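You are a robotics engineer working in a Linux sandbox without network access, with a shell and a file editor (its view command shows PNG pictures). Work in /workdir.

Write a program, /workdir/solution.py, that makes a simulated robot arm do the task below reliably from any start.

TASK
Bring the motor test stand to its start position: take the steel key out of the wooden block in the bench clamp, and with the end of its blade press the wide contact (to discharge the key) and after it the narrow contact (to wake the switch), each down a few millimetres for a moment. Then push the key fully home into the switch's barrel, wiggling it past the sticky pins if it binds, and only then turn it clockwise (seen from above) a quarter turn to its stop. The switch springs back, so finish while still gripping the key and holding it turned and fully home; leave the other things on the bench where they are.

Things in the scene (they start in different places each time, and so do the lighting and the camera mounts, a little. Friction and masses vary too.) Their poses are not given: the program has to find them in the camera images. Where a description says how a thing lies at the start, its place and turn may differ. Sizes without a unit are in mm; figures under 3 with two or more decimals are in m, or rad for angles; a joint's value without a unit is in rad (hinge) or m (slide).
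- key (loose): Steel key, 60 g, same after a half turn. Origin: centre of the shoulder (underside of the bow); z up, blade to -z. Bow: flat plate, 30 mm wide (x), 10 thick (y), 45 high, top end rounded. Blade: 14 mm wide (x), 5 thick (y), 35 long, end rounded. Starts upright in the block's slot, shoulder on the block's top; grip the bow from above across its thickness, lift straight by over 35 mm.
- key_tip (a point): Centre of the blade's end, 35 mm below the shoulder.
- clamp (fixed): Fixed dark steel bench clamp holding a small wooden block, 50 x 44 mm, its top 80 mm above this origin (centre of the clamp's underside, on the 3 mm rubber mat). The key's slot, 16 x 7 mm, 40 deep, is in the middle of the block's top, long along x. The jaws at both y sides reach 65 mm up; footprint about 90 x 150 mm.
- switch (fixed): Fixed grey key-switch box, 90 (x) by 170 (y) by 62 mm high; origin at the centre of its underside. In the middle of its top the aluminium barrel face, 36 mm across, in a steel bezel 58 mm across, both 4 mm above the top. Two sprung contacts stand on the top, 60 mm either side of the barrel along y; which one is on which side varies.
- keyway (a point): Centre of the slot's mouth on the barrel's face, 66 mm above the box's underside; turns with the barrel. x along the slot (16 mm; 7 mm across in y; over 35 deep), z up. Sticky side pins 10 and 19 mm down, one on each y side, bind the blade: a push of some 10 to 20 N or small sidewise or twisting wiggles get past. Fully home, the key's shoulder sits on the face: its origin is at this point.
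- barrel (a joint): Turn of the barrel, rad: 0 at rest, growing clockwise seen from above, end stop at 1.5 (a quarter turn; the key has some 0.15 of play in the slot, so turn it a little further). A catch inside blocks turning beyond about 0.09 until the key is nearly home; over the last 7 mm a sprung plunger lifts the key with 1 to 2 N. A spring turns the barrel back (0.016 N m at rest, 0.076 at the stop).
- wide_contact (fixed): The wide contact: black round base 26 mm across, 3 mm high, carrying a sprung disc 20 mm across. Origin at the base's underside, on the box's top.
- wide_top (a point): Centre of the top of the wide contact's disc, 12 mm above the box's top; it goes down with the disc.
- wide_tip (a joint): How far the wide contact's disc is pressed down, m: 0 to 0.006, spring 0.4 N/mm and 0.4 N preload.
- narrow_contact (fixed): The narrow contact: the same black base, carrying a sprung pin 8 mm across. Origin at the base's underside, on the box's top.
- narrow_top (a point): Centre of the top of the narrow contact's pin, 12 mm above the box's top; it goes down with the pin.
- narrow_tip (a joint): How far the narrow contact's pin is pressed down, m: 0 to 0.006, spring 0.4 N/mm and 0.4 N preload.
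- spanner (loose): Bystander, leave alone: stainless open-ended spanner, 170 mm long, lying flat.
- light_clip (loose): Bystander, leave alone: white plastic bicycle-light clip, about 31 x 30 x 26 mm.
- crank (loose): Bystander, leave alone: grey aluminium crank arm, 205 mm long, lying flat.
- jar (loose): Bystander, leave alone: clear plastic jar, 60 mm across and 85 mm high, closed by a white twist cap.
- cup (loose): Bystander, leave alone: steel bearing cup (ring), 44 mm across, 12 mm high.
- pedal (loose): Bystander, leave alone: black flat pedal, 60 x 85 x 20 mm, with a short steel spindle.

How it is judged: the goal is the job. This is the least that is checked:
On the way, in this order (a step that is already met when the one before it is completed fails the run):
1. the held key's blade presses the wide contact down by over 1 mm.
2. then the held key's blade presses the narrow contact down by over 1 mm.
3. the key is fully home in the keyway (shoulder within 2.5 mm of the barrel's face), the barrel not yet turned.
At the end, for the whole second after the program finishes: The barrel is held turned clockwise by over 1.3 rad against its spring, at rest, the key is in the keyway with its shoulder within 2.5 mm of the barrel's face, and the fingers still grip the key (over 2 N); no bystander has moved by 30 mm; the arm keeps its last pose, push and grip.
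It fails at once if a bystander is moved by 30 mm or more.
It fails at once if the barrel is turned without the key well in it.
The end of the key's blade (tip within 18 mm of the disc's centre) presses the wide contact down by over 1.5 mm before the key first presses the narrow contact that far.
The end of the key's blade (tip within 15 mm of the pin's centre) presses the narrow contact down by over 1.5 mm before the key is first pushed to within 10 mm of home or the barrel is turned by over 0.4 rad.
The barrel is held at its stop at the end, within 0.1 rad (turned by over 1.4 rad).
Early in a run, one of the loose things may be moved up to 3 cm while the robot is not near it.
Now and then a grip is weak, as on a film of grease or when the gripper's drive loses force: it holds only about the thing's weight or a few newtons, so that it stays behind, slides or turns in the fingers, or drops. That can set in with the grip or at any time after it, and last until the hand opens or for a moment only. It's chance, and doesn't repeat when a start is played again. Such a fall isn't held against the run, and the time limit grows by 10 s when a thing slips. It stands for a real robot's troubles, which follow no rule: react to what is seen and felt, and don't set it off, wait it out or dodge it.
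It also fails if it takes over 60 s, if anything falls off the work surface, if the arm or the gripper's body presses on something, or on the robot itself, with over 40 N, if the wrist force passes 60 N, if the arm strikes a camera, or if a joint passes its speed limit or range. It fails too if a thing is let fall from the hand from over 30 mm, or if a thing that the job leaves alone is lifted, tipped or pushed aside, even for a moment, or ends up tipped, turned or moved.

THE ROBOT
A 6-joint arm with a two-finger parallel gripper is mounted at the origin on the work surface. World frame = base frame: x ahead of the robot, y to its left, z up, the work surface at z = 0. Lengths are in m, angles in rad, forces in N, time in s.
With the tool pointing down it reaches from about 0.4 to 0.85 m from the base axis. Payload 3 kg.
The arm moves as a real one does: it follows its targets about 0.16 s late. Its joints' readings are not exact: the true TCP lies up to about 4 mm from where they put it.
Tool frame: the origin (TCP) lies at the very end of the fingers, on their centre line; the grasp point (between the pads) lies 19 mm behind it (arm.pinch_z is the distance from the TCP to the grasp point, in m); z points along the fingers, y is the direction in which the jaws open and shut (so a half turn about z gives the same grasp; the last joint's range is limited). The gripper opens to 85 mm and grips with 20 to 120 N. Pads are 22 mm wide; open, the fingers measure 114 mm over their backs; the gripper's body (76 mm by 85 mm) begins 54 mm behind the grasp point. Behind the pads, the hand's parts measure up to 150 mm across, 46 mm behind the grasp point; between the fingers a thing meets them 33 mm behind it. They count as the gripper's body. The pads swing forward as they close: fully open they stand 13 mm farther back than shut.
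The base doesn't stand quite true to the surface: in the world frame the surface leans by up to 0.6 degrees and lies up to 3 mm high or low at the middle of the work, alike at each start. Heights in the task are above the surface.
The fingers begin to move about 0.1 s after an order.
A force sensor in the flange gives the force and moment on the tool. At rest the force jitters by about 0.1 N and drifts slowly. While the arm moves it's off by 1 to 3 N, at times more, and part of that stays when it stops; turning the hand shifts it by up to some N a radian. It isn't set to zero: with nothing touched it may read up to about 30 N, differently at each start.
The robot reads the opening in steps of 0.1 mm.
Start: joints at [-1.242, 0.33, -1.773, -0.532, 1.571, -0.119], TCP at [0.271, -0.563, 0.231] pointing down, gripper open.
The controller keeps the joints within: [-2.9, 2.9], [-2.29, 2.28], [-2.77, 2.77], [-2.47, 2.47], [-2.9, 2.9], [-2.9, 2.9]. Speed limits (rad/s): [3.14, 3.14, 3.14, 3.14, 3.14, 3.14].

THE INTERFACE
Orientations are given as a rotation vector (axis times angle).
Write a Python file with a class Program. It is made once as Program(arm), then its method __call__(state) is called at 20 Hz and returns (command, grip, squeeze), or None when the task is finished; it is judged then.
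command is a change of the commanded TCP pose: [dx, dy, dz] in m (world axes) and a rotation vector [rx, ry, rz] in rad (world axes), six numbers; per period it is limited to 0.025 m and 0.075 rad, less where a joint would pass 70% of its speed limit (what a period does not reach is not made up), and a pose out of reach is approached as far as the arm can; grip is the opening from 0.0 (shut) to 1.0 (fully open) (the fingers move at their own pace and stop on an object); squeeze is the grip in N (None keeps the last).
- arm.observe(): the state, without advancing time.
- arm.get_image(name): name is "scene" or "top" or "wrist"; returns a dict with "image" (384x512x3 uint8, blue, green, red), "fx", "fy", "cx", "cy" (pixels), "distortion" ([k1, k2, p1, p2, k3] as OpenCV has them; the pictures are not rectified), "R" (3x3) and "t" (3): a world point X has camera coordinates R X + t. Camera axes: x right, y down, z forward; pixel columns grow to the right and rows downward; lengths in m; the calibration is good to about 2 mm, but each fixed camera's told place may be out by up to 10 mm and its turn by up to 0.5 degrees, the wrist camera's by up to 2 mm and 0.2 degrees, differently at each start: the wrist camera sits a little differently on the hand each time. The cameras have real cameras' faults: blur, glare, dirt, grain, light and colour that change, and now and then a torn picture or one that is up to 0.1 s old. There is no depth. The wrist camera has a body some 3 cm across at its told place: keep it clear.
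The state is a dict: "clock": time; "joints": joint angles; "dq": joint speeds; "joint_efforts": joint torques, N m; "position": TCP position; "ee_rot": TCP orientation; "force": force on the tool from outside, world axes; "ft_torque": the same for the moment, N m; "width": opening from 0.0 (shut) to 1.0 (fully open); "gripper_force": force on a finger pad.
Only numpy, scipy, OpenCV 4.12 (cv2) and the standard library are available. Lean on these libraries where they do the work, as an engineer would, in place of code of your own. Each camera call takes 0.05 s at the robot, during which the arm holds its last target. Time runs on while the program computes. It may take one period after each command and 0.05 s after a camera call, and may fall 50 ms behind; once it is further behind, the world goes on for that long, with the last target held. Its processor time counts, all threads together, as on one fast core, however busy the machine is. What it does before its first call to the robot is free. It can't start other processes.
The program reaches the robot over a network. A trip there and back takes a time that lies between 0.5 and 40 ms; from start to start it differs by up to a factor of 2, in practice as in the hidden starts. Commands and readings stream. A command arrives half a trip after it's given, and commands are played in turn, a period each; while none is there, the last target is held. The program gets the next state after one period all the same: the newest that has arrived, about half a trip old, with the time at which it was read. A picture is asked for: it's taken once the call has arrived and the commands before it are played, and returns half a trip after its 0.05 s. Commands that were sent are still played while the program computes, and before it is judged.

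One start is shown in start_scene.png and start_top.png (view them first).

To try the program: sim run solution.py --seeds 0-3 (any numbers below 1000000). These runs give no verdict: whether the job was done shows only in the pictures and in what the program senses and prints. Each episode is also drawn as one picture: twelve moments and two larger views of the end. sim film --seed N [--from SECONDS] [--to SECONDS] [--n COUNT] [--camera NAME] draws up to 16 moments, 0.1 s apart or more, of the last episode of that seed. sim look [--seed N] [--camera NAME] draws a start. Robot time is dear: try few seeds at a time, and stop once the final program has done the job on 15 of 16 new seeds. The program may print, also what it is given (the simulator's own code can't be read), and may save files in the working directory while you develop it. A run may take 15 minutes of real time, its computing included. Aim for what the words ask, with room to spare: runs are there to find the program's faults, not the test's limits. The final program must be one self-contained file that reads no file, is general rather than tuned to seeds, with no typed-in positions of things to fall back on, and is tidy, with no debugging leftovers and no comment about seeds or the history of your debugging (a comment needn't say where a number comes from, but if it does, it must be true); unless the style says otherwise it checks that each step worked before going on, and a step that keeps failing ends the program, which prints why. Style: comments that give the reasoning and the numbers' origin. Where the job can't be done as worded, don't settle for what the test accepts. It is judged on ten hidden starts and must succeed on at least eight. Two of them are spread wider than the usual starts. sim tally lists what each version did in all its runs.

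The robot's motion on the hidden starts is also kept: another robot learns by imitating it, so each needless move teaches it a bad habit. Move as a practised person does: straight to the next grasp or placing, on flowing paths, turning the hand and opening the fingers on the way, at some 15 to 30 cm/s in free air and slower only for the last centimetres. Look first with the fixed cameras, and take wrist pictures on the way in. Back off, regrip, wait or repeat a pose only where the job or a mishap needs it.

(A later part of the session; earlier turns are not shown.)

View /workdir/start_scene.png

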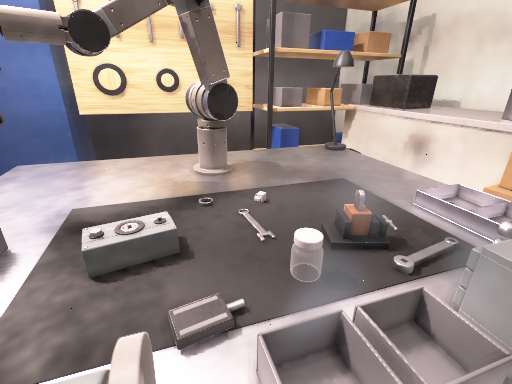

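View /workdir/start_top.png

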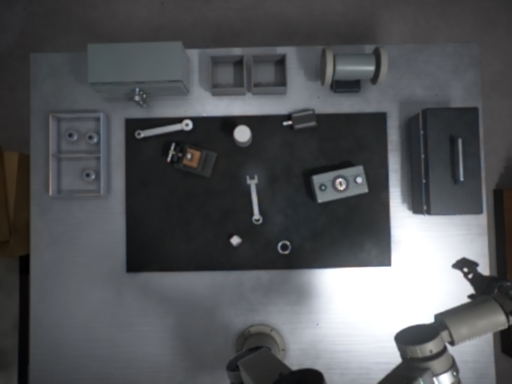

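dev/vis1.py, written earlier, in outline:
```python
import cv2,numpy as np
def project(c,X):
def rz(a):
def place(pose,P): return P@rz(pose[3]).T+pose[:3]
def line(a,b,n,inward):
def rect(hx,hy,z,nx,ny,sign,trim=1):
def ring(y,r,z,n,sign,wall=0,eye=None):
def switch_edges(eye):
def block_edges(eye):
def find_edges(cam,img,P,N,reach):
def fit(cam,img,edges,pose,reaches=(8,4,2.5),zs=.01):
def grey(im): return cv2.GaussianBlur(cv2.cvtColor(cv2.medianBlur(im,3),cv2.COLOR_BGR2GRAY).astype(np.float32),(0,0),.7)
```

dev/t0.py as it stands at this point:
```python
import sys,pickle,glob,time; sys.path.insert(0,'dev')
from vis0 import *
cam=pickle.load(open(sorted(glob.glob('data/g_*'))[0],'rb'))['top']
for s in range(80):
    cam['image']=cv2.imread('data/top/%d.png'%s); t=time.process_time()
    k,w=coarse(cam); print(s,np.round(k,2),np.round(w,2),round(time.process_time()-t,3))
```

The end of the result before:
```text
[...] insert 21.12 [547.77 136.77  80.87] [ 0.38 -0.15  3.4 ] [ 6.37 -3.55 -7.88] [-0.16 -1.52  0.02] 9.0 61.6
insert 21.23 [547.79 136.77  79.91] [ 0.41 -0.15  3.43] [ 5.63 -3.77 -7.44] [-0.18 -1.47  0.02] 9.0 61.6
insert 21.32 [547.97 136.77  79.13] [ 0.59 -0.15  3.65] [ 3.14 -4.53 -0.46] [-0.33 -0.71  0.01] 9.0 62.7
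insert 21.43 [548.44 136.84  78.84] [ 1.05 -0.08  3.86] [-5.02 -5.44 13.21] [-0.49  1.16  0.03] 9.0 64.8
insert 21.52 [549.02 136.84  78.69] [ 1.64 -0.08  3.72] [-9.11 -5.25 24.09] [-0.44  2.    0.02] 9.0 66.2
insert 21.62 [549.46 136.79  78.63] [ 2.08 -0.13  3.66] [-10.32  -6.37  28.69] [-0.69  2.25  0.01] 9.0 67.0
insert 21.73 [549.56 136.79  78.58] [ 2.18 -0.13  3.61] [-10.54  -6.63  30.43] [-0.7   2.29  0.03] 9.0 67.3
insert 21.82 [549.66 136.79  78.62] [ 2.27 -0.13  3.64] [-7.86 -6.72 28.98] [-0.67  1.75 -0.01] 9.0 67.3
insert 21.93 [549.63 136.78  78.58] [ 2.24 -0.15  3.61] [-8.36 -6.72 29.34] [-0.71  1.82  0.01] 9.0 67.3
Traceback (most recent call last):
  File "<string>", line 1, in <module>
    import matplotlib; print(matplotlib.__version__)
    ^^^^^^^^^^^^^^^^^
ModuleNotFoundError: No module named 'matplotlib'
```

```bash
cd /workdir; cat > dev/t2.py <<'E'
import sys,pickle,glob,time; sys.path.insert(0,'dev')
from vis1 import *
from scipy.spatial.transform import Rotation as Rot
np.set_printoptions(precision=2,suppress=True,linewidth=200)
out=[]
for f in sorted(glob.glob('data/p_*')):
    log,ims=pickle.load(open(f,'rb'))
    c=ims[4]; R=Rot.from_rotvec(c['st']['ee_rot']).as_matrix()
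    hand=dict(c,R=c['R']@R,t=c['R']@c['st']['position']+c['t'])
    ys=np.arange(-32,32.01,.25); zs=np.arange(62,-75,-.5)
    X=np.stack([np.full((len(zs),len(ys)),11.),*np.meshgrid(ys,zs)],-1)*MM
    m=project(hand,X).astype(np.float32); row=[]
    for c in ims[2:4]+ims[5:8]+ims[9:10]+ims[11:12]:
        row.append(cv2.remap(c['image'],m,None,cv2.INTER_CUBIC))
    out.append(np.hstack(row))
    G=[abs(cv2.Sobel(cv2.remap(grey(c['image']),m,None,1),cv2.CV_32F,1,0)) for c in ims[5:12]]
    Gy=[abs(cv2.Sobel(cv2.remap(grey(c['image']),m,None,1),cv2.CV_32F,0,1)) for c in ims[5:12]]
    g=np.sqrt(np.hypot(G,Gy)); out.append(cv2.cvtColor(np.clip(np.hstack(list(g[:6])+[np.median(g,0)])*30,0,255).astype(np.uint8),cv2.COLOR_GRAY2BGR))
    for i in (3,4,5):
        c=ims[i]; p,ok,*_=fit(c,orange(c['image']),block_edges,np.r_[ims[4]['st']['position'][:2],.08,log[130][1][3]],(8,4,2.5)); print(p*1000,ok)
cv2.imwrite('pics/m.png',np.vstack(out))
E
python3 dev/t2.py
```

View /workdir/pics/m.png

```text
[438.67 234.21  84.72  73.94] 0.8777777777777778
[444.12 234.63  84.86  68.61] 0.5444444444444444
[439.74 234.33  87.98  83.75] 0.9
[ 631.79 -135.68   82.04 -318.52] 0.8888888888888888
[ 635.76 -136.98   82.32 -321.29] 0.5222222222222223
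[ 632.09 -135.99   83.91 -323.67] 0.8666666666666667
```

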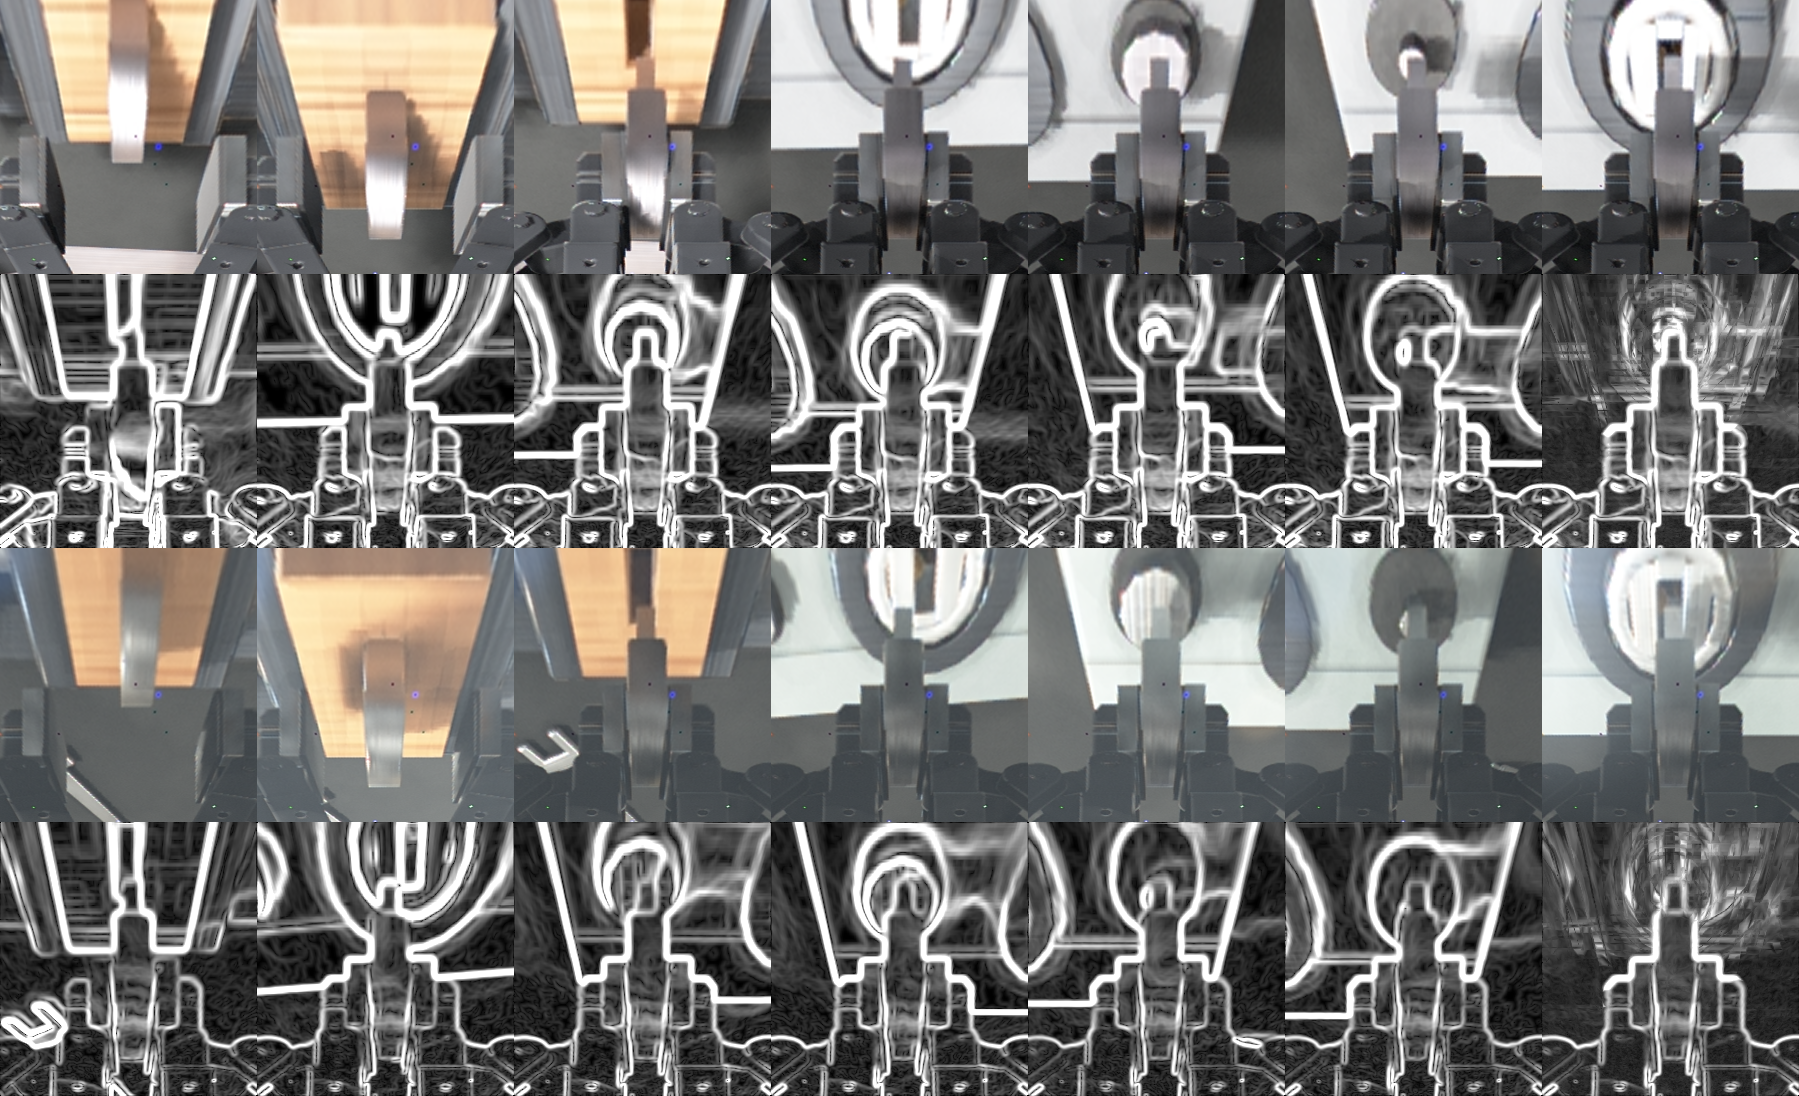

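```bash
cd /workdir; cat > dev/part_vision.py <<'E'
import cv2
import numpy as np
from scipy.spatial.transform import Rotation

MM = 1e-3
UP = np.array([0.0, 0.0, 1.0, 0.0])    # poses are (x, y, z, yaw), the tool pointing down

# Sizes from the task.
BLOCK_TOP = 80 * MM                    # the wrist camera refines both heights
FACE = 66 * MM
BLADE = 35 * MM
CONTACT_Y = 60 * MM
CONTACT_TOP = 8 * MM                   # above the barrel's face: 12 - 4 mm
OPENING = 85 * MM


class Failure(Exception):
    """A step that cannot be completed; the text says why."""


# ---------------------------------------------------------------- geometry

def yaw_matrix(yaw):
    c, s = np.cos(yaw), np.sin(yaw)
    return np.array([[c, -s, 0.0], [s, c, 0.0], [0.0, 0.0, 1.0]])


def place(pose, points):
    """World coordinates of points given in the frame of a pose."""
    return np.asarray(points) @ yaw_matrix(pose[3]).T + pose[:3]


def offset(pose, x=0.0, y=0.0, z=0.0):
    return np.append(place(pose, (x, y, z)), pose[3])


def half_turns(yaw, middle):
    """The yaw, changed by half turns, that lies within a quarter turn of middle."""
    return yaw - np.pi * np.round((yaw - middle) / np.pi)


def eye_of(cam):
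    return -cam["R"].T @ cam["t"]


def project(cam, points):
    """Pixels of world points, by OpenCV's lens model.

    cv2.projectPoints also works out its Jacobian, which is too slow for whole maps.
    """
    p = points @ cam["R"].T + cam["t"]
    x, y = p[..., 0] / p[..., 2], p[..., 1] / p[..., 2]
    k1, k2, p1, p2, k3 = cam["distortion"]
    r = np.minimum(x * x + y * y, 2.0)     # the polynomial folds back far outside the picture
    gain = 1 + r * (k1 + r * (k2 + r * k3))
    u = x * gain + 2 * p1 * x * y + p2 * (r + 2 * x * x)
    v = y * gain + 2 * p2 * x * y + p1 * (r + 2 * y * y)
    return np.stack([cam["fx"] * u + cam["cx"], cam["fy"] * v + cam["cy"]], -1)


def sample(image, pixels):
    return cv2.remap(image, pixels.astype(np.float32), None, cv2.INTER_LINEAR,
                     borderMode=cv2.BORDER_REPLICATE)


def blur(image, sigma):
    return cv2.GaussianBlur(image, (0, 0), sigma)


def channels(cam):
    """Brightness and orangeness (the wood is the only orange thing on the mat)."""
    image = cam["image"].astype(np.float32)
    blue, green, red = cv2.split(image)
    grey = (blue + green + red) / 3
    # The bench is grey, so its mean colour is the light's: divide that out.
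    cast = np.array(cv2.mean(image)[:3])
    cast /= cast.mean()
    return grey, red / float(cast[2]) - blue / float(cast[0])


def despeckle(image):
    """The wrist camera has hot pixels; its pictures are fine enough for a median."""
    return blur(cv2.medianBlur(image, 3), 0.7)


# ---------------------------------------------------------------- rough search

CELL = 3 * MM                          # plan views: about one pixel of the top camera


def plan_view(cam, image, centre, half_x, half_y):
    """The picture redrawn on the level plane through centre; returns it and its world grid."""
    xs = np.arange(-half_x, half_x, CELL) + centre[0]
    ys = np.arange(-half_y, half_y, CELL) + centre[1]
    grid = np.stack([*np.meshgrid(xs, ys, indexing="ij"),
                     np.full((len(xs), len(ys)), centre[2])], -1)
    return sample(image, project(cam, grid)), grid


class Pattern:
    """What a thing looks like from above, at every yaw; shade(x, y) takes mm."""

    def __init__(self, shade, radius, yaws, prepare=lambda view: view):
        self.half = int(radius / CELL)
        self.yaws = yaws
        self.prepare = prepare
        size = 2 * self.half + 1
        fine = (np.arange(3 * size) - (3 * size - 1) / 2) * CELL / 3 / MM
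        x, y = np.meshgrid(fine, fine, indexing="ij")
        self.views = []
        for c, s in zip(np.cos(yaws), np.sin(yaws)):
            view = shade(c * x + s * y, c * y - s * x).astype(np.float32)
            view = cv2.resize(view, (size, size), interpolation=cv2.INTER_AREA)
            self.views.append(prepare(blur(view, 0.8)))

    def best(self, view, grid, yaw=None):
        """Best matching pose in a plan view (within 0.3 rad of yaw if given), and its score."""
        view = self.prepare(view)
        found = []
        for turn, pattern in zip(self.yaws, self.views):
            if yaw is not None:
                turn = half_turns(turn, yaw)
                if abs(turn - yaw) > 0.3:
                    continue
            scores = cv2.matchTemplate(view, pattern, cv2.TM_CCOEFF_NORMED)
            _, score, _, (col, row) = cv2.minMaxLoc(scores)
            found.append((np.append(grid[row + self.half, col + self.half], turn), score))
        return max(found, key=lambda match: match[1])


def switch_shade(x, y):
    """Bright barrel, dark bezel, dark contacts and the grey top, on the black mat."""
    r, contact = np.hypot(x, y), np.hypot(x, abs(y) - 60)
    return np.select([r < 18, r < 29, contact < 13, (abs(x) < 45) & (abs(y) < 85)],
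                     [1.3, 0.4, 0.5, 1.0], 0.0)


def block_shade(x, y):
    return 1.0 * ((abs(x) < 25) & (abs(y) < 22))


def clamp_shade(x, y):
    """The block is nearly square; the bright spindle and its bar (sized from pictures) tell y."""
    bar = (abs(x) < 30) & (abs(y - 70) < 3.5)
    spindle = (abs(x) < 4) & (y > 40) & (y < 70)
    return block_shade(x, y) + 1.2 * bar + 0.7 * spindle


def without_glare(view):
    """Glare and shadows are smooth: keep only the detail finer than about 20 mm."""
    return view - blur(view, 6)


# ---------------------------------------------------------------- fine fit
# An outline is an array of rows (point, direction towards the brighter side) in a thing's frame.

def edge(start, end, count, brighter):
    points = np.linspace(start, end, count) * MM
    return np.hstack([points, np.tile(brighter, (count, 1))])


def rectangle(half_x, half_y, z, counts, inside):
    """inside is +1 if the inside is the brighter, else -1. The corners are left out."""
    sides = []
    for s in (1, -1):
        sides.append(edge((s * half_x, -0.8 * half_y, z), (s * half_x, 0.8 * half_y, z),
                          counts[1], (-s * inside, 0, 0)))
        sides.append(edge((-0.85 * half_x, s * half_y, z), (0.85 * half_x, s * half_y, z),
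                          counts[0], (0, -s * inside, 0)))
    return np.vstack(sides)


def circle(y, radius, z, count, inside, wall=0, eye=np.zeros(3)):
    """On the camera's side a raised disc's outline is the foot of its wall."""
    angles = np.arange(count) * 2 * np.pi / count
    outward = np.stack([np.cos(angles), np.sin(angles), 0 * angles], -1)
    points = (outward * radius + (0, y, z)) * MM
    points[:, 2] -= wall * MM * (np.sum((eye - points) * outward, 1) > 0)
    return np.hstack([points, -inside * outward])


def switch_outline(eye):
    """Box top, bezel, barrel, slot and both contacts' bases, about the keyway."""
    return np.vstack([rectangle(45, 85, -4, (24, 36), 1),
                      circle(0, 28.7, 0, 48, -1, 4, eye), circle(0, 17.5, 0, 32, 1),
                      rectangle(8, 3.5, 0, (10, 4), -1),
                      circle(60, 13, -1, 20, -1, 3, eye), circle(-60, 13, -1, 20, -1, 3, eye)])


def block_outline(eye):
    """The wood's outline about the slot's mouth: the top's far edge and both sides.

    The near edge has wood on both sides. Seen from beside, the wood ends at the jaw, 15 mm down.
    """
    far = -np.sign(eye[0])
    parts = []
    for s in (1, -1):
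        z = -15 if s * eye[1] > 22 * MM else 0
        parts.append(edge((-22, s * 22, z), (22, s * 22, z), 30, (0, -s, 0)))
        parts.append(edge((far * 25, s * 8, 0), (far * 25, s * 20, 0), 12, (-far, 0, 0)))
    return np.vstack(parts)


def strongest_edges(image, pixels, normals, reach):
    """Along each normal, within reach pixels: where the picture brightens most, and how much."""
    steps = np.arange(-reach - 1, reach + 1.01, 0.5)
    profile = sample(image, pixels[:, None] + normals[:, None] * steps[:, None])
    slope = profile[:, 2:] - profile[:, :-2]
    nearness = np.exp(-0.5 * (steps[2:-2] / reach) ** 2)
    k = np.argmax(slope[:, 1:-1] * nearness, 1) + 1
    before, peak, after = (slope[np.arange(len(k)), k + i] for i in (-1, 0, 1))
    vertex = 0.5 * (before - after) / np.minimum(before - 2 * peak + after, -1e-6)
    return steps[k + 1] + 0.5 * np.clip(vertex, -1, 1), peak


def fit_outline(cam, image, outline, pose, height_slack, reaches=(10, 6, 3, 2.5)):
    """Move a pose until its outline lies on the picture's edges (robust Gauss-Newton).

    Returns the pose and the share of the outline that lies within 1.2 px of a clear edge.
    """
    pose, height = pose.copy(), pose[2]
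    rows, cols = image.shape
    for reach in reaches:
        model = outline((eye_of(cam) - pose[:3]) @ yaw_matrix(pose[3]))
        points, brighter = model[:, :3], model[:, 3:]
        pixels = project(cam, place(pose, points))
        along = project(cam, place(pose, points + np.cross(brighter, (0, 0, MM)))) - pixels
        normals = along[:, ::-1] * (1, -1) / np.linalg.norm(along, axis=1, keepdims=True)
        across = project(cam, place(pose, points + brighter * MM)) - pixels
        normals *= np.sign(np.sum(across * normals, 1, keepdims=True))
        miss, strength = strongest_edges(image, pixels, normals, reach)
        inside = np.all((pixels > reach) & (pixels < (cols - reach, rows - reach)), 1)
        clear = inside * np.clip(strength / max(np.percentile(strength, 60), 2.0), 0, 1)
        jacobian = np.stack([np.sum((project(cam, place(pose + nudge, points)) - pixels)
                                    * normals, 1) / 1e-4 for nudge in np.eye(4) * 1e-4], 1)
        change = np.zeros(4)
        for scale in reach / np.array([1, 2, 4, 4]):
            weight = clear / (1 + ((miss - jacobian @ change) / scale) ** 2)
            change = np.linalg.lstsq(
                np.vstack([jacobian * weight[:, None], UP / height_slack]),
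                np.append(miss * weight, (height - pose[2]) / height_slack), rcond=None)[0]
        pose += change
    return pose, np.mean((abs(miss - jacobian @ change) < 1.2) & (clear > 0.25))


def wide_side(cam, grey, switch):
    """+1 or -1: the y side of the wide contact, and the contrast that says so.

    At 7 mm from its centre the wide contact shows bright metal, the narrow one its black base.
    """
    plus, minus = (sample(grey, project(cam, place(switch, circle(y, 7, 8, 16, 1)[:, :3]))[None])
                   .mean() for y in (60, -60))
    return (1 if plus > minus else -1), abs(plus - minus) / (plus + minus)


class Eyes:
    """Finds the block (pose of its slot's mouth) and the switch (pose of the keyway)."""

    def __init__(self):
        self.switch = Pattern(switch_shade, 103 * MM, np.radians(np.arange(-90, 90, 10)),
                              without_glare)
        self.clamp = Pattern(clamp_shade, 82 * MM, np.radians(np.arange(-180, 180, 5)))
        self.block = Pattern(block_shade, 40 * MM, np.radians(np.arange(-90, 90, 10)))

    def survey(self, cam):
        """Both poses and the wide contact's side, from the top camera; None if unclear."""
        grey, orange = channels(cam)
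        # All that the arm reaches in front of it, and room for the patterns around that.
        region = (0.6, 0.0, (BLOCK_TOP + FACE) / 2), 0.34, 0.54
        view, grid = plan_view(cam, grey, *region)
        switch, switch_score = self.switch.best(view, grid)
        switch[2] = FACE
        switch, _ = fit_outline(cam, grey, switch_outline, switch, 0.1 * MM, (2.5, 1.5))

        # Flare can be orange too: of the three most orange spots take the most clamp-like.
        wood, _ = plan_view(cam, orange, *region)
        spots = blur(wood, 4) - blur(wood, 10)
        m = self.clamp.half + 4
        found = []
        for _ in range(3):
            _, amount, _, (col, row) = cv2.minMaxLoc(spots[m:-m, m:-m])
            window = np.s_[row:row + 2 * m + 1, col:col + 2 * m + 1]
            block, score = self.clamp.best(view[window], grid[window])
            found.append((amount * score ** 2, score, block))
            cv2.circle(spots, (col + m, row + m), 20, 0, -1)
        _, block_score, block = max(found, key=lambda spot: spot[0])
        block[2] = BLOCK_TOP
        self.dbg = (switch_score, block_score, sorted([f[0] for f in found])[::-1], wide_side(cam, grey, switch))
        if switch_score < 0.5 or block_score < 0.35:
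            return None
        return block, switch, wide_side(cam, grey, switch)[0]

    def see_block(self, cam, guess, rough):
        """The block's pose in a wrist picture, or None. A rough guess may be 35 mm out."""
        orange = despeckle(channels(cam)[1])
        if rough:
            guess, _ = self.block.best(*plan_view(cam, orange, guess, 80 * MM, 80 * MM), guess[3])
        pose, share = fit_outline(cam, orange, block_outline, guess, 2 * MM)
        self.dbg = share
        return pose if share > 0.65 and abs(pose[2] - BLOCK_TOP) < 12 * MM else None

    def see_switch(self, cam, grey, guess, rough):
        """The keyway's pose in a wrist picture, or None."""
        if rough:
            guess, _ = self.switch.best(*plan_view(cam, grey, guess, 0.14, 0.14), guess[3])
        pose, share = fit_outline(cam, grey, switch_outline, guess, 10 * MM,
                                  (10, 6, 3, 2.5) if rough else (5, 2.5))
        self.dbg = share
        return pose if share > 0.5 and abs(pose[2] - FACE) < 12 * MM else None
E
cat > dev/t3.py <<'E'
import sys,pickle,glob,time; sys.path.insert(0,'dev')
from part_vision import *
np.set_printoptions(precision=2,suppress=True,linewidth=200)
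E=Eyes()
cam=pickle.load(open(sorted(glob.glob('data/g_*'))[0],'rb'))['top']; out=[]
for s in range(80):
    cam['image']=cv2.imread('data/top/%d.png'%s); t=time.process_time()
    r=E.survey(cam); print(s,r,np.array(E.dbg[:2]),np.array(E.dbg[2]),round(E.dbg[3][1],2),round(time.process_time()-t,3))
    if r:
        row=[]
        for p,w in((r[0],1),(r[1],r[2])):
            g=np.stack([*np.meshgrid(np.arange(-55,55,2)*MM,np.arange(-95,95,2)*MM*w,indexing='ij'),np.zeros((55,95))],-1)
            v=sample(cam['image'],project(cam,place(p,g))); row.append(np.clip(v*(200/np.percentile(v,98)),0,255).astype(np.uint8))
        out.append(np.hstack(row))
cv2.imwrite('pics/m.png',np.vstack([np.hstack(out[i:i+8]) for i in range(0,len(out)-7,8)]))
for f in sorted(glob.glob('data/s_*')+glob.glob('data/p_*')):
    log,ims=pickle.load(open(f,'rb')); b,w,side=E.survey(ims[0]); print(f,b*1000,w*1000,side)
    for c in ims[1:]:
        st=c.get('after',c.get('st')); 
        if np.linalg.norm(st['position'][:2]-b[:2])<.12:
            t=time.process_time(); p=E.see_block(c,b,True); print('  b',c['tag'],None if p is None else p*1000,round(E.dbg,2),round(time.process_time()-t,3))
        if np.linalg.norm(st['position'][:2]-w[:2])<.12:
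            t=time.process_time(); g=despeckle(channels(c)[0]);p=E.see_switch(c,g,w,True); print('  s',c['tag'],None if p is None else (p*1000,wide_side(c,g,p)),round(E.dbg,2),round(time.process_time()-t,3))
E
python3 dev/t3.py
```

View /workdir/pics/m.png

```text
0 (array([ 0.5 , -0.21,  0.08, -0.35]), array([0.53, 0.12, 0.07, 0.22]), -1) [0.8  0.71] [9.76 1.33 0.69] 0.24 0.127
1 (array([0.61, 0.11, 0.08, 0.61]), array([ 0.49, -0.26,  0.07, -0.08]), 1) [0.8  0.79] [17.75  5.88  2.47] 0.39 0.118
2 (array([ 0.64, -0.13,  0.08, -0.35]), array([ 0.56,  0.14,  0.07, -0.47]), 1) [0.88 0.82] [16.16  0.37  0.  ] 0.43 0.125
3 (array([0.47, 0.21, 0.08, 0.09]), array([ 0.62, -0.3 ,  0.07, -0.37]), -1) [0.91 0.73] [13.65  2.09  1.61] 0.3 0.119
4 (array([ 0.49, -0.1 ,  0.08, -0.26]), array([ 0.64,  0.11,  0.07, -0.35]), 1) [0.86 0.64] [7.35 0.62 0.31] 0.39 0.118
5 (array([0.61, 0.15, 0.08, 0.09]), array([ 0.58, -0.07,  0.07, -0.46]), -1) [0.86 0.76] [13.12  2.    0.92] 0.28 0.125
6 (array([ 0.61, -0.13,  0.08,  0.35]), array([ 0.53,  0.15,  0.07, -0.19]), 1) [0.91 0.73] [11.24  0.01  0.01] 0.29 0.123
7 (array([ 0.58,  0.09,  0.08, -0.52]), array([ 0.53, -0.27,  0.07,  0.29]), -1) [0.87 0.75] [15.24  0.36  0.2 ] 0.28 0.103
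8 (array([ 0.56, -0.1 ,  0.08,  0.09]), array([ 0.64,  0.09,  0.07, -0.17]), -1) [0.82 0.75] [8.88 3.45 0.46] 0.48 0.103
9 (array([0.5 , 0.28, 0.08, 0.61]), array([ 0.5 , -0.33,  0.07,  0.44]), 1) [0.76 0.63] [9.97 1.79 0.95] 0.3 0.101
10 (array([ 0.68, -0.1 ,  0.08,  0.  ]), array([0.68, 0.23, 0.07, 0.31]), 1) [0.73 0.71] [12.23  0.87  0.15] 0.37 0.104
11 (array([ 0.57, -0.31,  0.08, -0.96]), array([ 0.61,  0.22,  0.07, -0.38]), 1) [0.82 0.61] [6.07 0.08 0.  ] 0.3 0.12
12 (array([0.49, 0.28, 0.08, 0.26]), array([ 0.53, -0.09,  0.07, -0.4 ]), -1) [0.82 0.82] [18.45  0.89  0.81] 0.39 0.117
13 (array([ 0.49,  0.17,  0.08, -0.35]), array([ 0.64, -0.25,  0.07, -0.5 ]), -1) [0.87 0.67] [6.86 0.91 0.03] 0.31 0.121
14 (array([0.59, 0.09, 0.08, 0.  ]), array([ 0.51, -0.13,  0.07,  0.19]), -1) [0.9  0.66] [11.98  2.21  0.25] 0.37 0.126
15 (array([ 0.61, -0.24,  0.08, -0.17]), array([ 0.57,  0.23,  0.07, -0.18]), 1) [0.88 0.55] [6.15 3.38 2.47] 0.33 0.118
16 (array([0.57, 0.19, 0.08, 0.26]), array([ 0.6 , -0.25,  0.07,  0.36]), -1) [0.88 0.88] [21.8   2.22  0.17] 0.41 0.12
17 (array([ 0.6 , -0.16,  0.08, -0.17]), array([0.56, 0.16, 0.07, 0.08]), -1) [0.85 0.8 ] [13.6   2.26  0.98] 0.22 0.12
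18 (array([ 0.6 ,  0.14,  0.08, -0.7 ]), array([ 0.68, -0.1 ,  0.07,  0.04]), 1) [0.87 0.81] [25.65  1.58  0.26] 0.42 0.106
19 (array([ 0.6 ,  0.2 ,  0.08, -0.52]), array([ 0.55, -0.23,  0.07,  0.03]), 1) [0.85 0.84] [18.28  1.42  0.36] 0.18 0.117
20 (array([ 0.52,  0.06,  0.08, -0.35]), array([ 0.51, -0.17,  0.07,  0.48]), -1) [0.8  0.72] [9.24 7.89 1.12] 0.28 0.12
21 (array([ 0.7 , -0.12,  0.08, -0.61]), array([ 0.59,  0.2 ,  0.07, -0.38]), -1) [0.86 0.78] [19.92  0.36  0.  ] 0.34 0.1
22 (array([0.59, 0.24, 0.08, 0.26]), array([ 0.55, -0.31,  0.07,  0.34]), 1) [0.9  0.64] [10.69  0.99  0.59] 0.42 0.102
23 (array([ 0.58, -0.07,  0.08, -0.35]), array([ 0.67,  0.13,  0.07, -0.31]), 1) [0.63 0.69] [11.15  0.25  0.02] 0.3 0.113
24 (array([0.49, 0.23, 0.08, 0.44]), array([ 0.58, -0.29,  0.07, -0.45]), -1) [0.85 0.67] [8.22 0.23 0.13] 0.37 0.123
25 (array([ 0.55, -0.31,  0.08, -0.09]), array([0.62, 0.06, 0.07, 0.31]), -1) [0.81 0.63] [10.43  1.25  0.85] 0.3 0.121
26 (array([ 0.58, -0.12,  0.08,  0.44]), array([ 0.55,  0.18,  0.07, -0.36]), 1) [0.91 0.77] [12.87  8.88  2.59] 0.3 0.104
27 (array([ 0.67,  0.29,  0.08, -0.52]), array([ 0.59, -0.13,  0.07, -0.33]), -1) [0.89 0.53] [8.29 0.49 0.07] 0.32 0.103
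28 (array([ 0.61, -0.17,  0.08,  0.  ]), array([0.62, 0.24, 0.07, 0.43]), -1) [0.77 0.64] [10.    0.59  0.08] 0.38 0.1
29 (array([ 0.62, -0.1 ,  0.08,  0.44]), array([ 0.61,  0.12,  0.07, -0.11]), 1) [0.73 0.78] [13.22  0.23  0.01] 0.46 0.101
30 (array([ 0.51, -0.23,  0.08, -0.17]), array([ 0.56,  0.13,  0.07, -0.37]), -1) [0.9  0.65] [10.98  8.2   3.  ] 0.31 0.124
31 (array([0.47, 0.15, 0.08, 0.17]), array([ 0.58, -0.19,  0.07, -0.36]), 1) [0.89 0.77] [6.23 0.68 0.02] 0.47 0.109
32 (array([0.6 , 0.21, 0.08, 0.09]), array([ 0.5 , -0.12,  0.07,  0.18]), -1) [0.92 0.6 ] [4.84 0.22 0.19] 0.29 0.123
33 (array([ 0.66,  0.16,  0.08, -0.61]), array([ 0.55, -0.28,  0.07,  0.01]), -1) [0.9  0.79] [15.56  0.87  0.03] 0.34 0.137
34 (array([ 0.48, -0.13,  0.08, -0.09]), array([0.58, 0.13, 0.07, 0.37]), -1) [0.89 0.71] [12.77  0.71  0.02] 0.29 0.11
35 (array([0.52, 0.06, 0.08, 0.52]), array([ 0.52, -0.29,  0.07,  0.41]), -1) [0.84 0.78] [11.64  2.54  0.57] 0.37 0.134
36 (array([ 0.54, -0.18,  0.08,  0.17]), array([0.68, 0.16, 0.07, 0.35]), -1) [0.65 0.63] [11.81  0.82  0.72] 0.26 0.131
37 (array([0.48, 0.08, 0.08, 0.26]), array([ 0.49, -0.24,  0.07, -0.43]), -1) [0.83 0.74] [10.51  0.81  0.43] 0.33 0.126
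38 (array([ 0.51, -0.31,  0.08,  0.17]), array([ 0.66,  0.08,  0.07, -0.04]), -1) [0.76 0.65] [12.54  0.79  0.61] 0.39 0.132
39 (array([ 0.51,  0.27,  0.08, -0.09]), array([ 0.64, -0.19,  0.07, -0.28]), 1) [0.71 0.8 ] [19.55  6.06  5.96] 0.19 0.126
40 (array([ 0.57,  0.18,  0.08, -0.79]), array([ 0.48, -0.09,  0.07, -0.16]), 1) [0.86 0.67] [8.53 1.31 1.18] 0.37 0.14
41 (array([ 0.6 , -0.25,  0.08,  0.35]), array([0.63, 0.26, 0.07, 0.09]), 1) [0.81 0.51] [5.66 1.57 1.17] 0.2 0.139
42 (array([ 0.49, -0.13,  0.08,  0.09]), array([0.6 , 0.31, 0.07, 0.24]), 1) [0.76 0.61] [8.14 1.07 0.38] 0.4 0.14
43 (array([ 0.56, -0.2 ,  0.08,  0.09]), array([ 0.47,  0.25,  0.07, -0.26]), -1) [0.81 0.67] [9.9  3.61 1.14] 0.39 0.138
44 (array([ 0.51, -0.25,  0.08,  0.52]), array([ 0.49,  0.26,  0.07, -0.14]), 1) [0.82 0.79] [13.87  1.52  1.12] 0.44 0.139
45 (array([ 0.56, -0.23,  0.08,  0.52]), array([0.53, 0.16, 0.07, 0.08]), -1) [0.82 0.73] [21.14  2.28  0.4 ] 0.32 0.133
46 (array([ 0.54, -0.33,  0.08, -0.09]), array([0.54, 0.19, 0.07, 0.28]), 1) [0.86 0.65] [8.97 5.1  0.37] 0.23 0.139
47 (array([ 0.61, -0.13,  0.08, -0.26]), array([0.63, 0.18, 0.07, 0.38]), -1) [0.68 0.8 ] [14.86  1.28  1.25] 0.36 0.126
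48 (array([ 0.59, -0.08,  0.08,  0.7 ]), array([ 0.67,  0.08,  0.07, -0.01]), -1) [0.77 0.77] [13.38  0.4   0.23] 0.23 0.13
49 (array([ 0.5 , -0.15,  0.08,  0.44]), array([0.49, 0.23, 0.07, 0.51]), -1) [0.88 0.78] [17.04  1.08  0.98] 0.35 0.131
50 (array([ 0.52, -0.2 ,  0.08,  0.26]), array([0.58, 0.21, 0.07, 0.04]), -1) [0.86 0.65] [6.41 0.98 0.61] 0.48 0.105
51 (array([ 0.66,  0.07,  0.08, -0.52]), array([ 0.58, -0.25,  0.07,  0.2 ]), 1) [0.89 0.65] [6.64 0.15 0.01] 0.39 0.105
52 (array([ 0.56,  0.18,  0.08, -0.87]), array([ 0.62, -0.18,  0.07, -0.49]), -1) [0.85 0.82] [16.36  0.93  0.58] 0.44 0.136
53 (array([0.51, 0.33, 0.08, 0.7 ]), array([ 0.59, -0.05,  0.07,  0.2 ]), 1) [0.91 0.81] [18.59  2.53  1.98] 0.28 0.14
54 (array([ 0.64,  0.07,  0.08, -0.52]), array([ 0.54, -0.12,  0.07, -0.37]), 1) [0.9  0.82] [22.05  0.53  0.47] 0.41 0.133
55 (array([ 0.53,  0.13,  0.08, -0.35]), array([ 0.67, -0.13,  0.07,  0.43]), -1) [0.8  0.68] [6.29 1.86 1.7 ] 0.38 0.139
56 (array([ 0.56, -0.29,  0.08,  0.17]), array([ 0.55,  0.23,  0.07, -0.12]), -1) [0.84 0.72] [14.23  1.8   0.83] 0.29 0.137
57 (array([ 0.64, -0.19,  0.08, -0.35]), array([0.65, 0.08, 0.07, 0.23]), 1) [0.69 0.74] [13.54  0.94  0.78] 0.32 0.135
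58 (array([0.51, 0.25, 0.08, 0.09]), array([ 0.43, -0.11,  0.07, -0.39]), -1) [0.86 0.85] [21.67  0.4   0.3 ] 0.25 0.141
59 (array([ 0.48,  0.19,  0.08, -0.17]), array([ 0.55, -0.15,  0.07,  0.44]), 1) [0.85 0.73] [11.37  1.06  0.67] 0.3 0.137
60 (array([0.69, 0.22, 0.08, 0.09]), array([ 0.46, -0.32,  0.07,  0.45]), 1) [0.66 0.76] [11.24  2.13  0.37] 0.2 0.14
61 (array([0.63, 0.14, 0.08, 0.17]), array([ 0.51, -0.08,  0.07,  0.43]), 1) [0.78 0.7 ] [13.22  3.38  2.45] 0.38 0.142
62 (array([ 0.55,  0.25,  0.08, -0.44]), array([ 0.59, -0.26,  0.07,  0.38]), -1) [0.9  0.87] [21.55  1.19  1.11] 0.36 0.132
63 (array([ 0.58,  0.25,  0.08, -0.26]), array([ 0.54, -0.23,  0.07, -0.2 ]), -1) [0.9  0.61] [10.69  0.63  0.26] 0.31 0.144
64 (array([ 0.65,  0.2 ,  0.08, -0.26]), array([ 0.62, -0.11,  0.07,  0.15]), 1) [0.87 0.68] [14.31  0.85  0.64] 0.28 0.145
65 (array([ 0.54,  0.21,  0.08, -0.61]), array([ 0.52, -0.1 ,  0.07, -0.49]), -1) [0.88 0.76] [15.45  6.46  2.24] 0.38 0.137
66 (array([0.55, 0.29, 0.08, 0.35]), array([ 0.5 , -0.09,  0.07, -0.08]), -1) [0.8  0.79] [18.14  4.18  4.04] 0.2 0.143
67 (array([ 0.45,  0.13,  0.08, -0.61]), array([ 0.55, -0.13,  0.07, -0.17]), -1) [0.92 0.57] [6.35 1.14 1.1 ] 0.39 0.138
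68 (array([ 0.68, -0.24,  0.08,  0.44]), array([0.52, 0.14, 0.07, 0.04]), -1) [0.88 0.65] [8.2  1.46 0.97] 0.38 0.127
69 (array([ 0.57, -0.14,  0.08,  0.44]), array([ 0.47,  0.12,  0.07, -0.08]), -1) [0.71 0.62] [8.66 3.65 1.74] 0.29 0.144
70 (array([ 0.46, -0.25,  0.08,  0.26]), array([ 0.5 ,  0.26,  0.07, -0.51]), -1) [0.92 0.46] [4.17 3.11 0.92] 0.44 0.139
71 (array([ 0.59, -0.26,  0.08,  0.44]), array([ 0.55,  0.21,  0.07, -0.3 ]), 1) [0.82 0.74] [15.29  2.48  1.43] 0.45 0.137
72 (array([ 0.73, -0.02,  0.08, -1.4 ]), array([ 0.66, -0.17,  0.07, -0.47]), 1) [0.88 0.62] [7.51 3.61 3.04] 0.27 0.134
73 (array([0.48, 0.09, 0.08, 0.26]), array([ 0.61, -0.33,  0.07, -0.35]), -1) [0.82 0.77] [13.17  0.63  0.44] 0.39 0.122
74 (array([0.58, 0.3 , 0.08, 0.35]), array([ 0.58, -0.29,  0.07,  0.23]), 1) [0.84 0.52] [5.36 0.77 0.17] 0.39 0.145
75 (array([ 0.6 , -0.17,  0.08,  0.61]), array([0.64, 0.13, 0.07, 0.46]), 1) [0.72 0.56] [6.57 1.5  0.2 ] 0.25 0.125
76 (array([ 0.69, -0.2 ,  0.08,  0.26]), array([0.59, 0.26, 0.07, 0.46]), 1) [0.79 0.55] [6.81 2.94 2.28] 0.28 0.102
77 (array([0.62, 0.16, 0.08, 0.17]), array([ 0.58, -0.27,  0.07, -0.44]), -1) [0.82 0.72] [12.72  2.75  1.75] 0.26 0.1
78 (array([0.53, 0.19, 0.08, 0.61]), array([ 0.53, -0.19,  0.07, -0.18]), 1) [0.91 0.66] [9.18 2.16 1.2 ] 0.29 0.099
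79 (array([ 0.52,  0.06,  0.08, -0.61]), array([ 0.67, -0.22,  0.07, -0.15]), -1) [0.84 0.79] [18.81  5.65  2.82] 0.32 0.101
data/p_43777.pkl [437.   234.    80.    87.27] [ 609.01 -277.74   66.   -341.39] -1
  b reach [436.9  234.25  83.7   76.86] 0.77 0.008
  b reach None 0.62 0.007
  b reach None 0.51 0.007
  b close None 0.58 0.006
  b lift [447.5  235.09  83.68  81.07] 0.71 0.007
  s carry (array([ 607.14, -274.55,   65.41, -329.88]), (-1, np.float32(0.36002722))) 0.88 0.01
  s hover (array([ 606.46, -274.38,   65.81, -329.78]), (-1, np.float32(0.23475856))) 0.84 0.011
  s press (array([ 606.42, -274.43,   65.91, -332.19]), (-1, np.float32(0.1008592))) 0.82 0.011
  s hover (array([ 608.03, -274.97,   65.68, -330.26]), (-1, np.float32(0.26086375))) 0.89 0.01
  s press (array([ 607.88, -274.97,   65.47, -329.98]), (-1, np.float32(0.26471928))) 0.9 0.01
  s over (array([ 607.07, -274.68,   65.62, -329.76]), (-1, np.float32(0.30363306))) 0.79 0.011
  s insert (array([ 607.23, -274.87,   66.19, -329.75]), (-1, np.float32(0.20476648))) 0.54 0.01
data/p_63200.pkl [ 644.  -123.    80.  -261.8] [ 557.67  143.44   66.   -447.63] 1
  b reach [ 631.59 -135.59   82.8  -321.11] 0.99 0.006
  b reach [ 631.6  -135.75   82.6  -325.35] 1.0 0.005
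  b reach [ 631.81 -135.7    82.01 -318.92] 1.0 0.005
  b close None 0.61 0.005
  b lift [ 631.6  -135.84   82.99 -322.03] 0.99 0.005
  s carry (array([ 547.73,  136.65,   66.07, -435.81]), (1, np.float32(0.4504219))) 0.86 0.009
  s hover (array([ 548.42,  136.29,   66.21, -435.57]), (1, np.float32(0.19643901))) 0.9 0.009
  s press (array([ 548.36,  136.29,   66.13, -435.71]), (1, np.float32(0.14701675))) 0.89 0.009
  s hover (array([ 547.39,  136.95,   66.03, -436.84]), (1, np.float32(0.44105))) 0.82 0.009
  s press (array([ 547.31,  137.  ,   66.  , -438.7 ]), (1, np.float32(0.41011667))) 0.81 0.009
  s over (array([ 547.65,  136.83,   65.58, -436.03]), (1, np.float32(0.43845746))) 0.78 0.009
  s insert (array([ 547.96,  136.47,   66.55, -434.99]), (1, np.float32(0.4428637))) 0.56 0.009
data/s_1799214801167.pkl [596.  132.   80.  523.6] [ 480.01 -244.02   66.    -93.51] 1
  s mv (array([ 485.18, -261.17,   67.13,  -82.14]), (1, np.float32(0.41567713))) 0.76 0.01
  s mv (array([ 487.72, -259.69,   68.89,  -80.91]), (1, np.float32(0.42878893))) 0.72 0.009
  b mv [610.4  113.61  81.35 547.07] 1.0 0.005
  b mv [610.8  112.33  82.27 549.58] 1.0 0.005
  b mv [610.97 112.03  82.03 549.14] 0.9 0.005
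  b k22 [611.09 112.37  82.08 540.53] 0.88 0.005
  b mv [611.22 112.3   82.3  547.75] 0.98 0.005
  b mv [611.33 112.1   82.55 541.82] 0.98 0.005
  b mv [611.64 112.35  83.71 545.68] 0.98 0.005
  b k15 [611.87 112.71  83.87 532.73] 0.95 0.005
  b mv [611.92 112.64  84.06 551.75] 0.96 0.005
  b mv [611.65 112.53  84.92 550.91] 1.0 0.005
  b mv [608.96 112.75  80.22 559.2 ] 1.0 0.005
  s mv (array([ 487.13, -262.75,   64.86,  -78.62]), (1, np.float32(0.38117698))) 0.85 0.009
  s mv (array([ 486.57, -261.95,   65.33,  -79.21]), (1, np.float32(0.40288472))) 0.91 0.01
  s s18 (array([ 486.16, -261.92,   64.96,  -79.8 ]), (1, np.float32(0.39952663))) 0.9 0.01
  s mv (array([ 486.18, -261.89,   65.02,  -80.17]), (1, np.float32(0.39960927))) 0.88 0.01
  s mv (array([ 486.09, -261.95,   64.85,  -79.46]), (1, np.float32(0.40460804))) 0.89 0.01
  s mv (array([ 486.18, -261.93,   64.97,  -79.14]), (1, np.float32(0.4362811))) 0.87 0.009
  s s12 (array([ 486.17, -262.04,   64.79,  -81.23]), (1, np.float32(0.460434))) 0.84 0.009
data/s_1799214801695.pkl [437.   234.    80.    87.27] [ 609.01 -277.74   66.   -341.39] -1
  b mv [434.04 238.54  79.1   73.54] 0.71 0.006
  b mv [436.27 234.71  82.86  73.79] 0.92 0.006
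  b mv [435.5  234.78  80.77  78.24] 0.75 0.005
  b k22 [436.47 234.3   81.9   61.13] 0.93 0.005
  b mv [435.94 234.45  82.03  66.07] 0.9 0.005
  b mv [437.22 234.29  83.63  75.7 ] 1.0 0.005
  b mv [447.44 234.88  83.46  99.63] 0.69 0.005
  b k15 None 0.63 0.005
  b mv [447.52 234.85  84.59  47.94] 0.67 0.005
  b mv [447.74 234.61  85.13  62.72] 0.7 0.005
  s mv (array([ 609.14, -274.21,   66.84, -332.89]), (-1, np.float32(0.34106252))) 0.77 0.009
  s mv (array([ 607.8 , -274.38,   65.95, -331.09]), (-1, np.float32(0.32993624))) 0.93 0.009
  s s18 (array([ 607.05, -274.54,   65.31, -329.75]), (-1, np.float32(0.3807092))) 0.96 0.009
  s mv (array([ 607.04, -274.53,   65.32, -329.79]), (-1, np.float32(0.37871546))) 0.95 0.009
  s mv (array([ 607.05, -274.57,   65.37, -329.18]), (-1, np.float32(0.381143))) 0.93 0.009
  s mv (array([ 607.08, -274.62,   65.41, -329.12]), (-1, np.float32(0.3576584))) 0.92 0.009
  s s12 (array([ 607.02, -274.63,   65.26, -329.08]), (-1, np.float32(0.36440912))) 0.91 0.009
data/s_1799214801726.pkl [ 644.  -123.    80.  -261.8] [ 557.67  143.44   66.   -447.63] 1
  b mv [ 629.95 -134.41   80.65 -318.2 ] 1.0 0.006
  b mv [ 630.78 -135.12   81.23 -326.18] 0.93 0.006
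  b mv [ 631.13 -135.6    81.94 -321.03] 0.99 0.005
  b k22 [ 631.16 -135.68   81.59 -322.99] 0.99 0.005
  b mv [ 631.19 -135.69   81.58 -323.87] 0.99 0.005
  b mv [ 631.55 -135.64   82.19 -320.72] 0.98 0.005
  b mv [ 631.67 -135.67   82.17 -322.89] 0.96 0.005
  b k15 [ 631.73 -135.54   82.27 -323.92] 0.96 0.005
  b mv [ 631.68 -135.55   82.35 -323.97] 0.95 0.005
  b mv [ 632.21 -135.39   83.04 -323.55] 0.93 0.005
  b mv [ 632.53 -134.21   82.93 -331.26] 0.76 0.005
  s mv (array([ 547.14,  136.13,   66.36, -434.75]), (1, np.float32(0.4032469))) 0.87 0.009
  s mv (array([ 547.6 ,  136.48,   66.11, -435.79]), (1, np.float32(0.45553944))) 0.92 0.01
  s s18 (array([ 547.71,  136.59,   65.86, -435.86]), (1, np.float32(0.44059053))) 0.93 0.01
  s mv (array([ 547.7 ,  136.58,   65.86, -436.11]), (1, np.float32(0.44001514))) 0.94 0.01
  s mv (array([ 547.77,  136.64,   65.98, -436.14]), (1, np.float32(0.43354312))) 0.92 0.01
  s mv (array([ 547.81,  136.72,   66.07, -436.16]), (1, np.float32(0.4196853))) 0.92 0.01
  s s12 (array([ 547.7 ,  136.75,   65.8 , -436.62]), (1, np.float32(0.41716325))) 0.92 0.01
```

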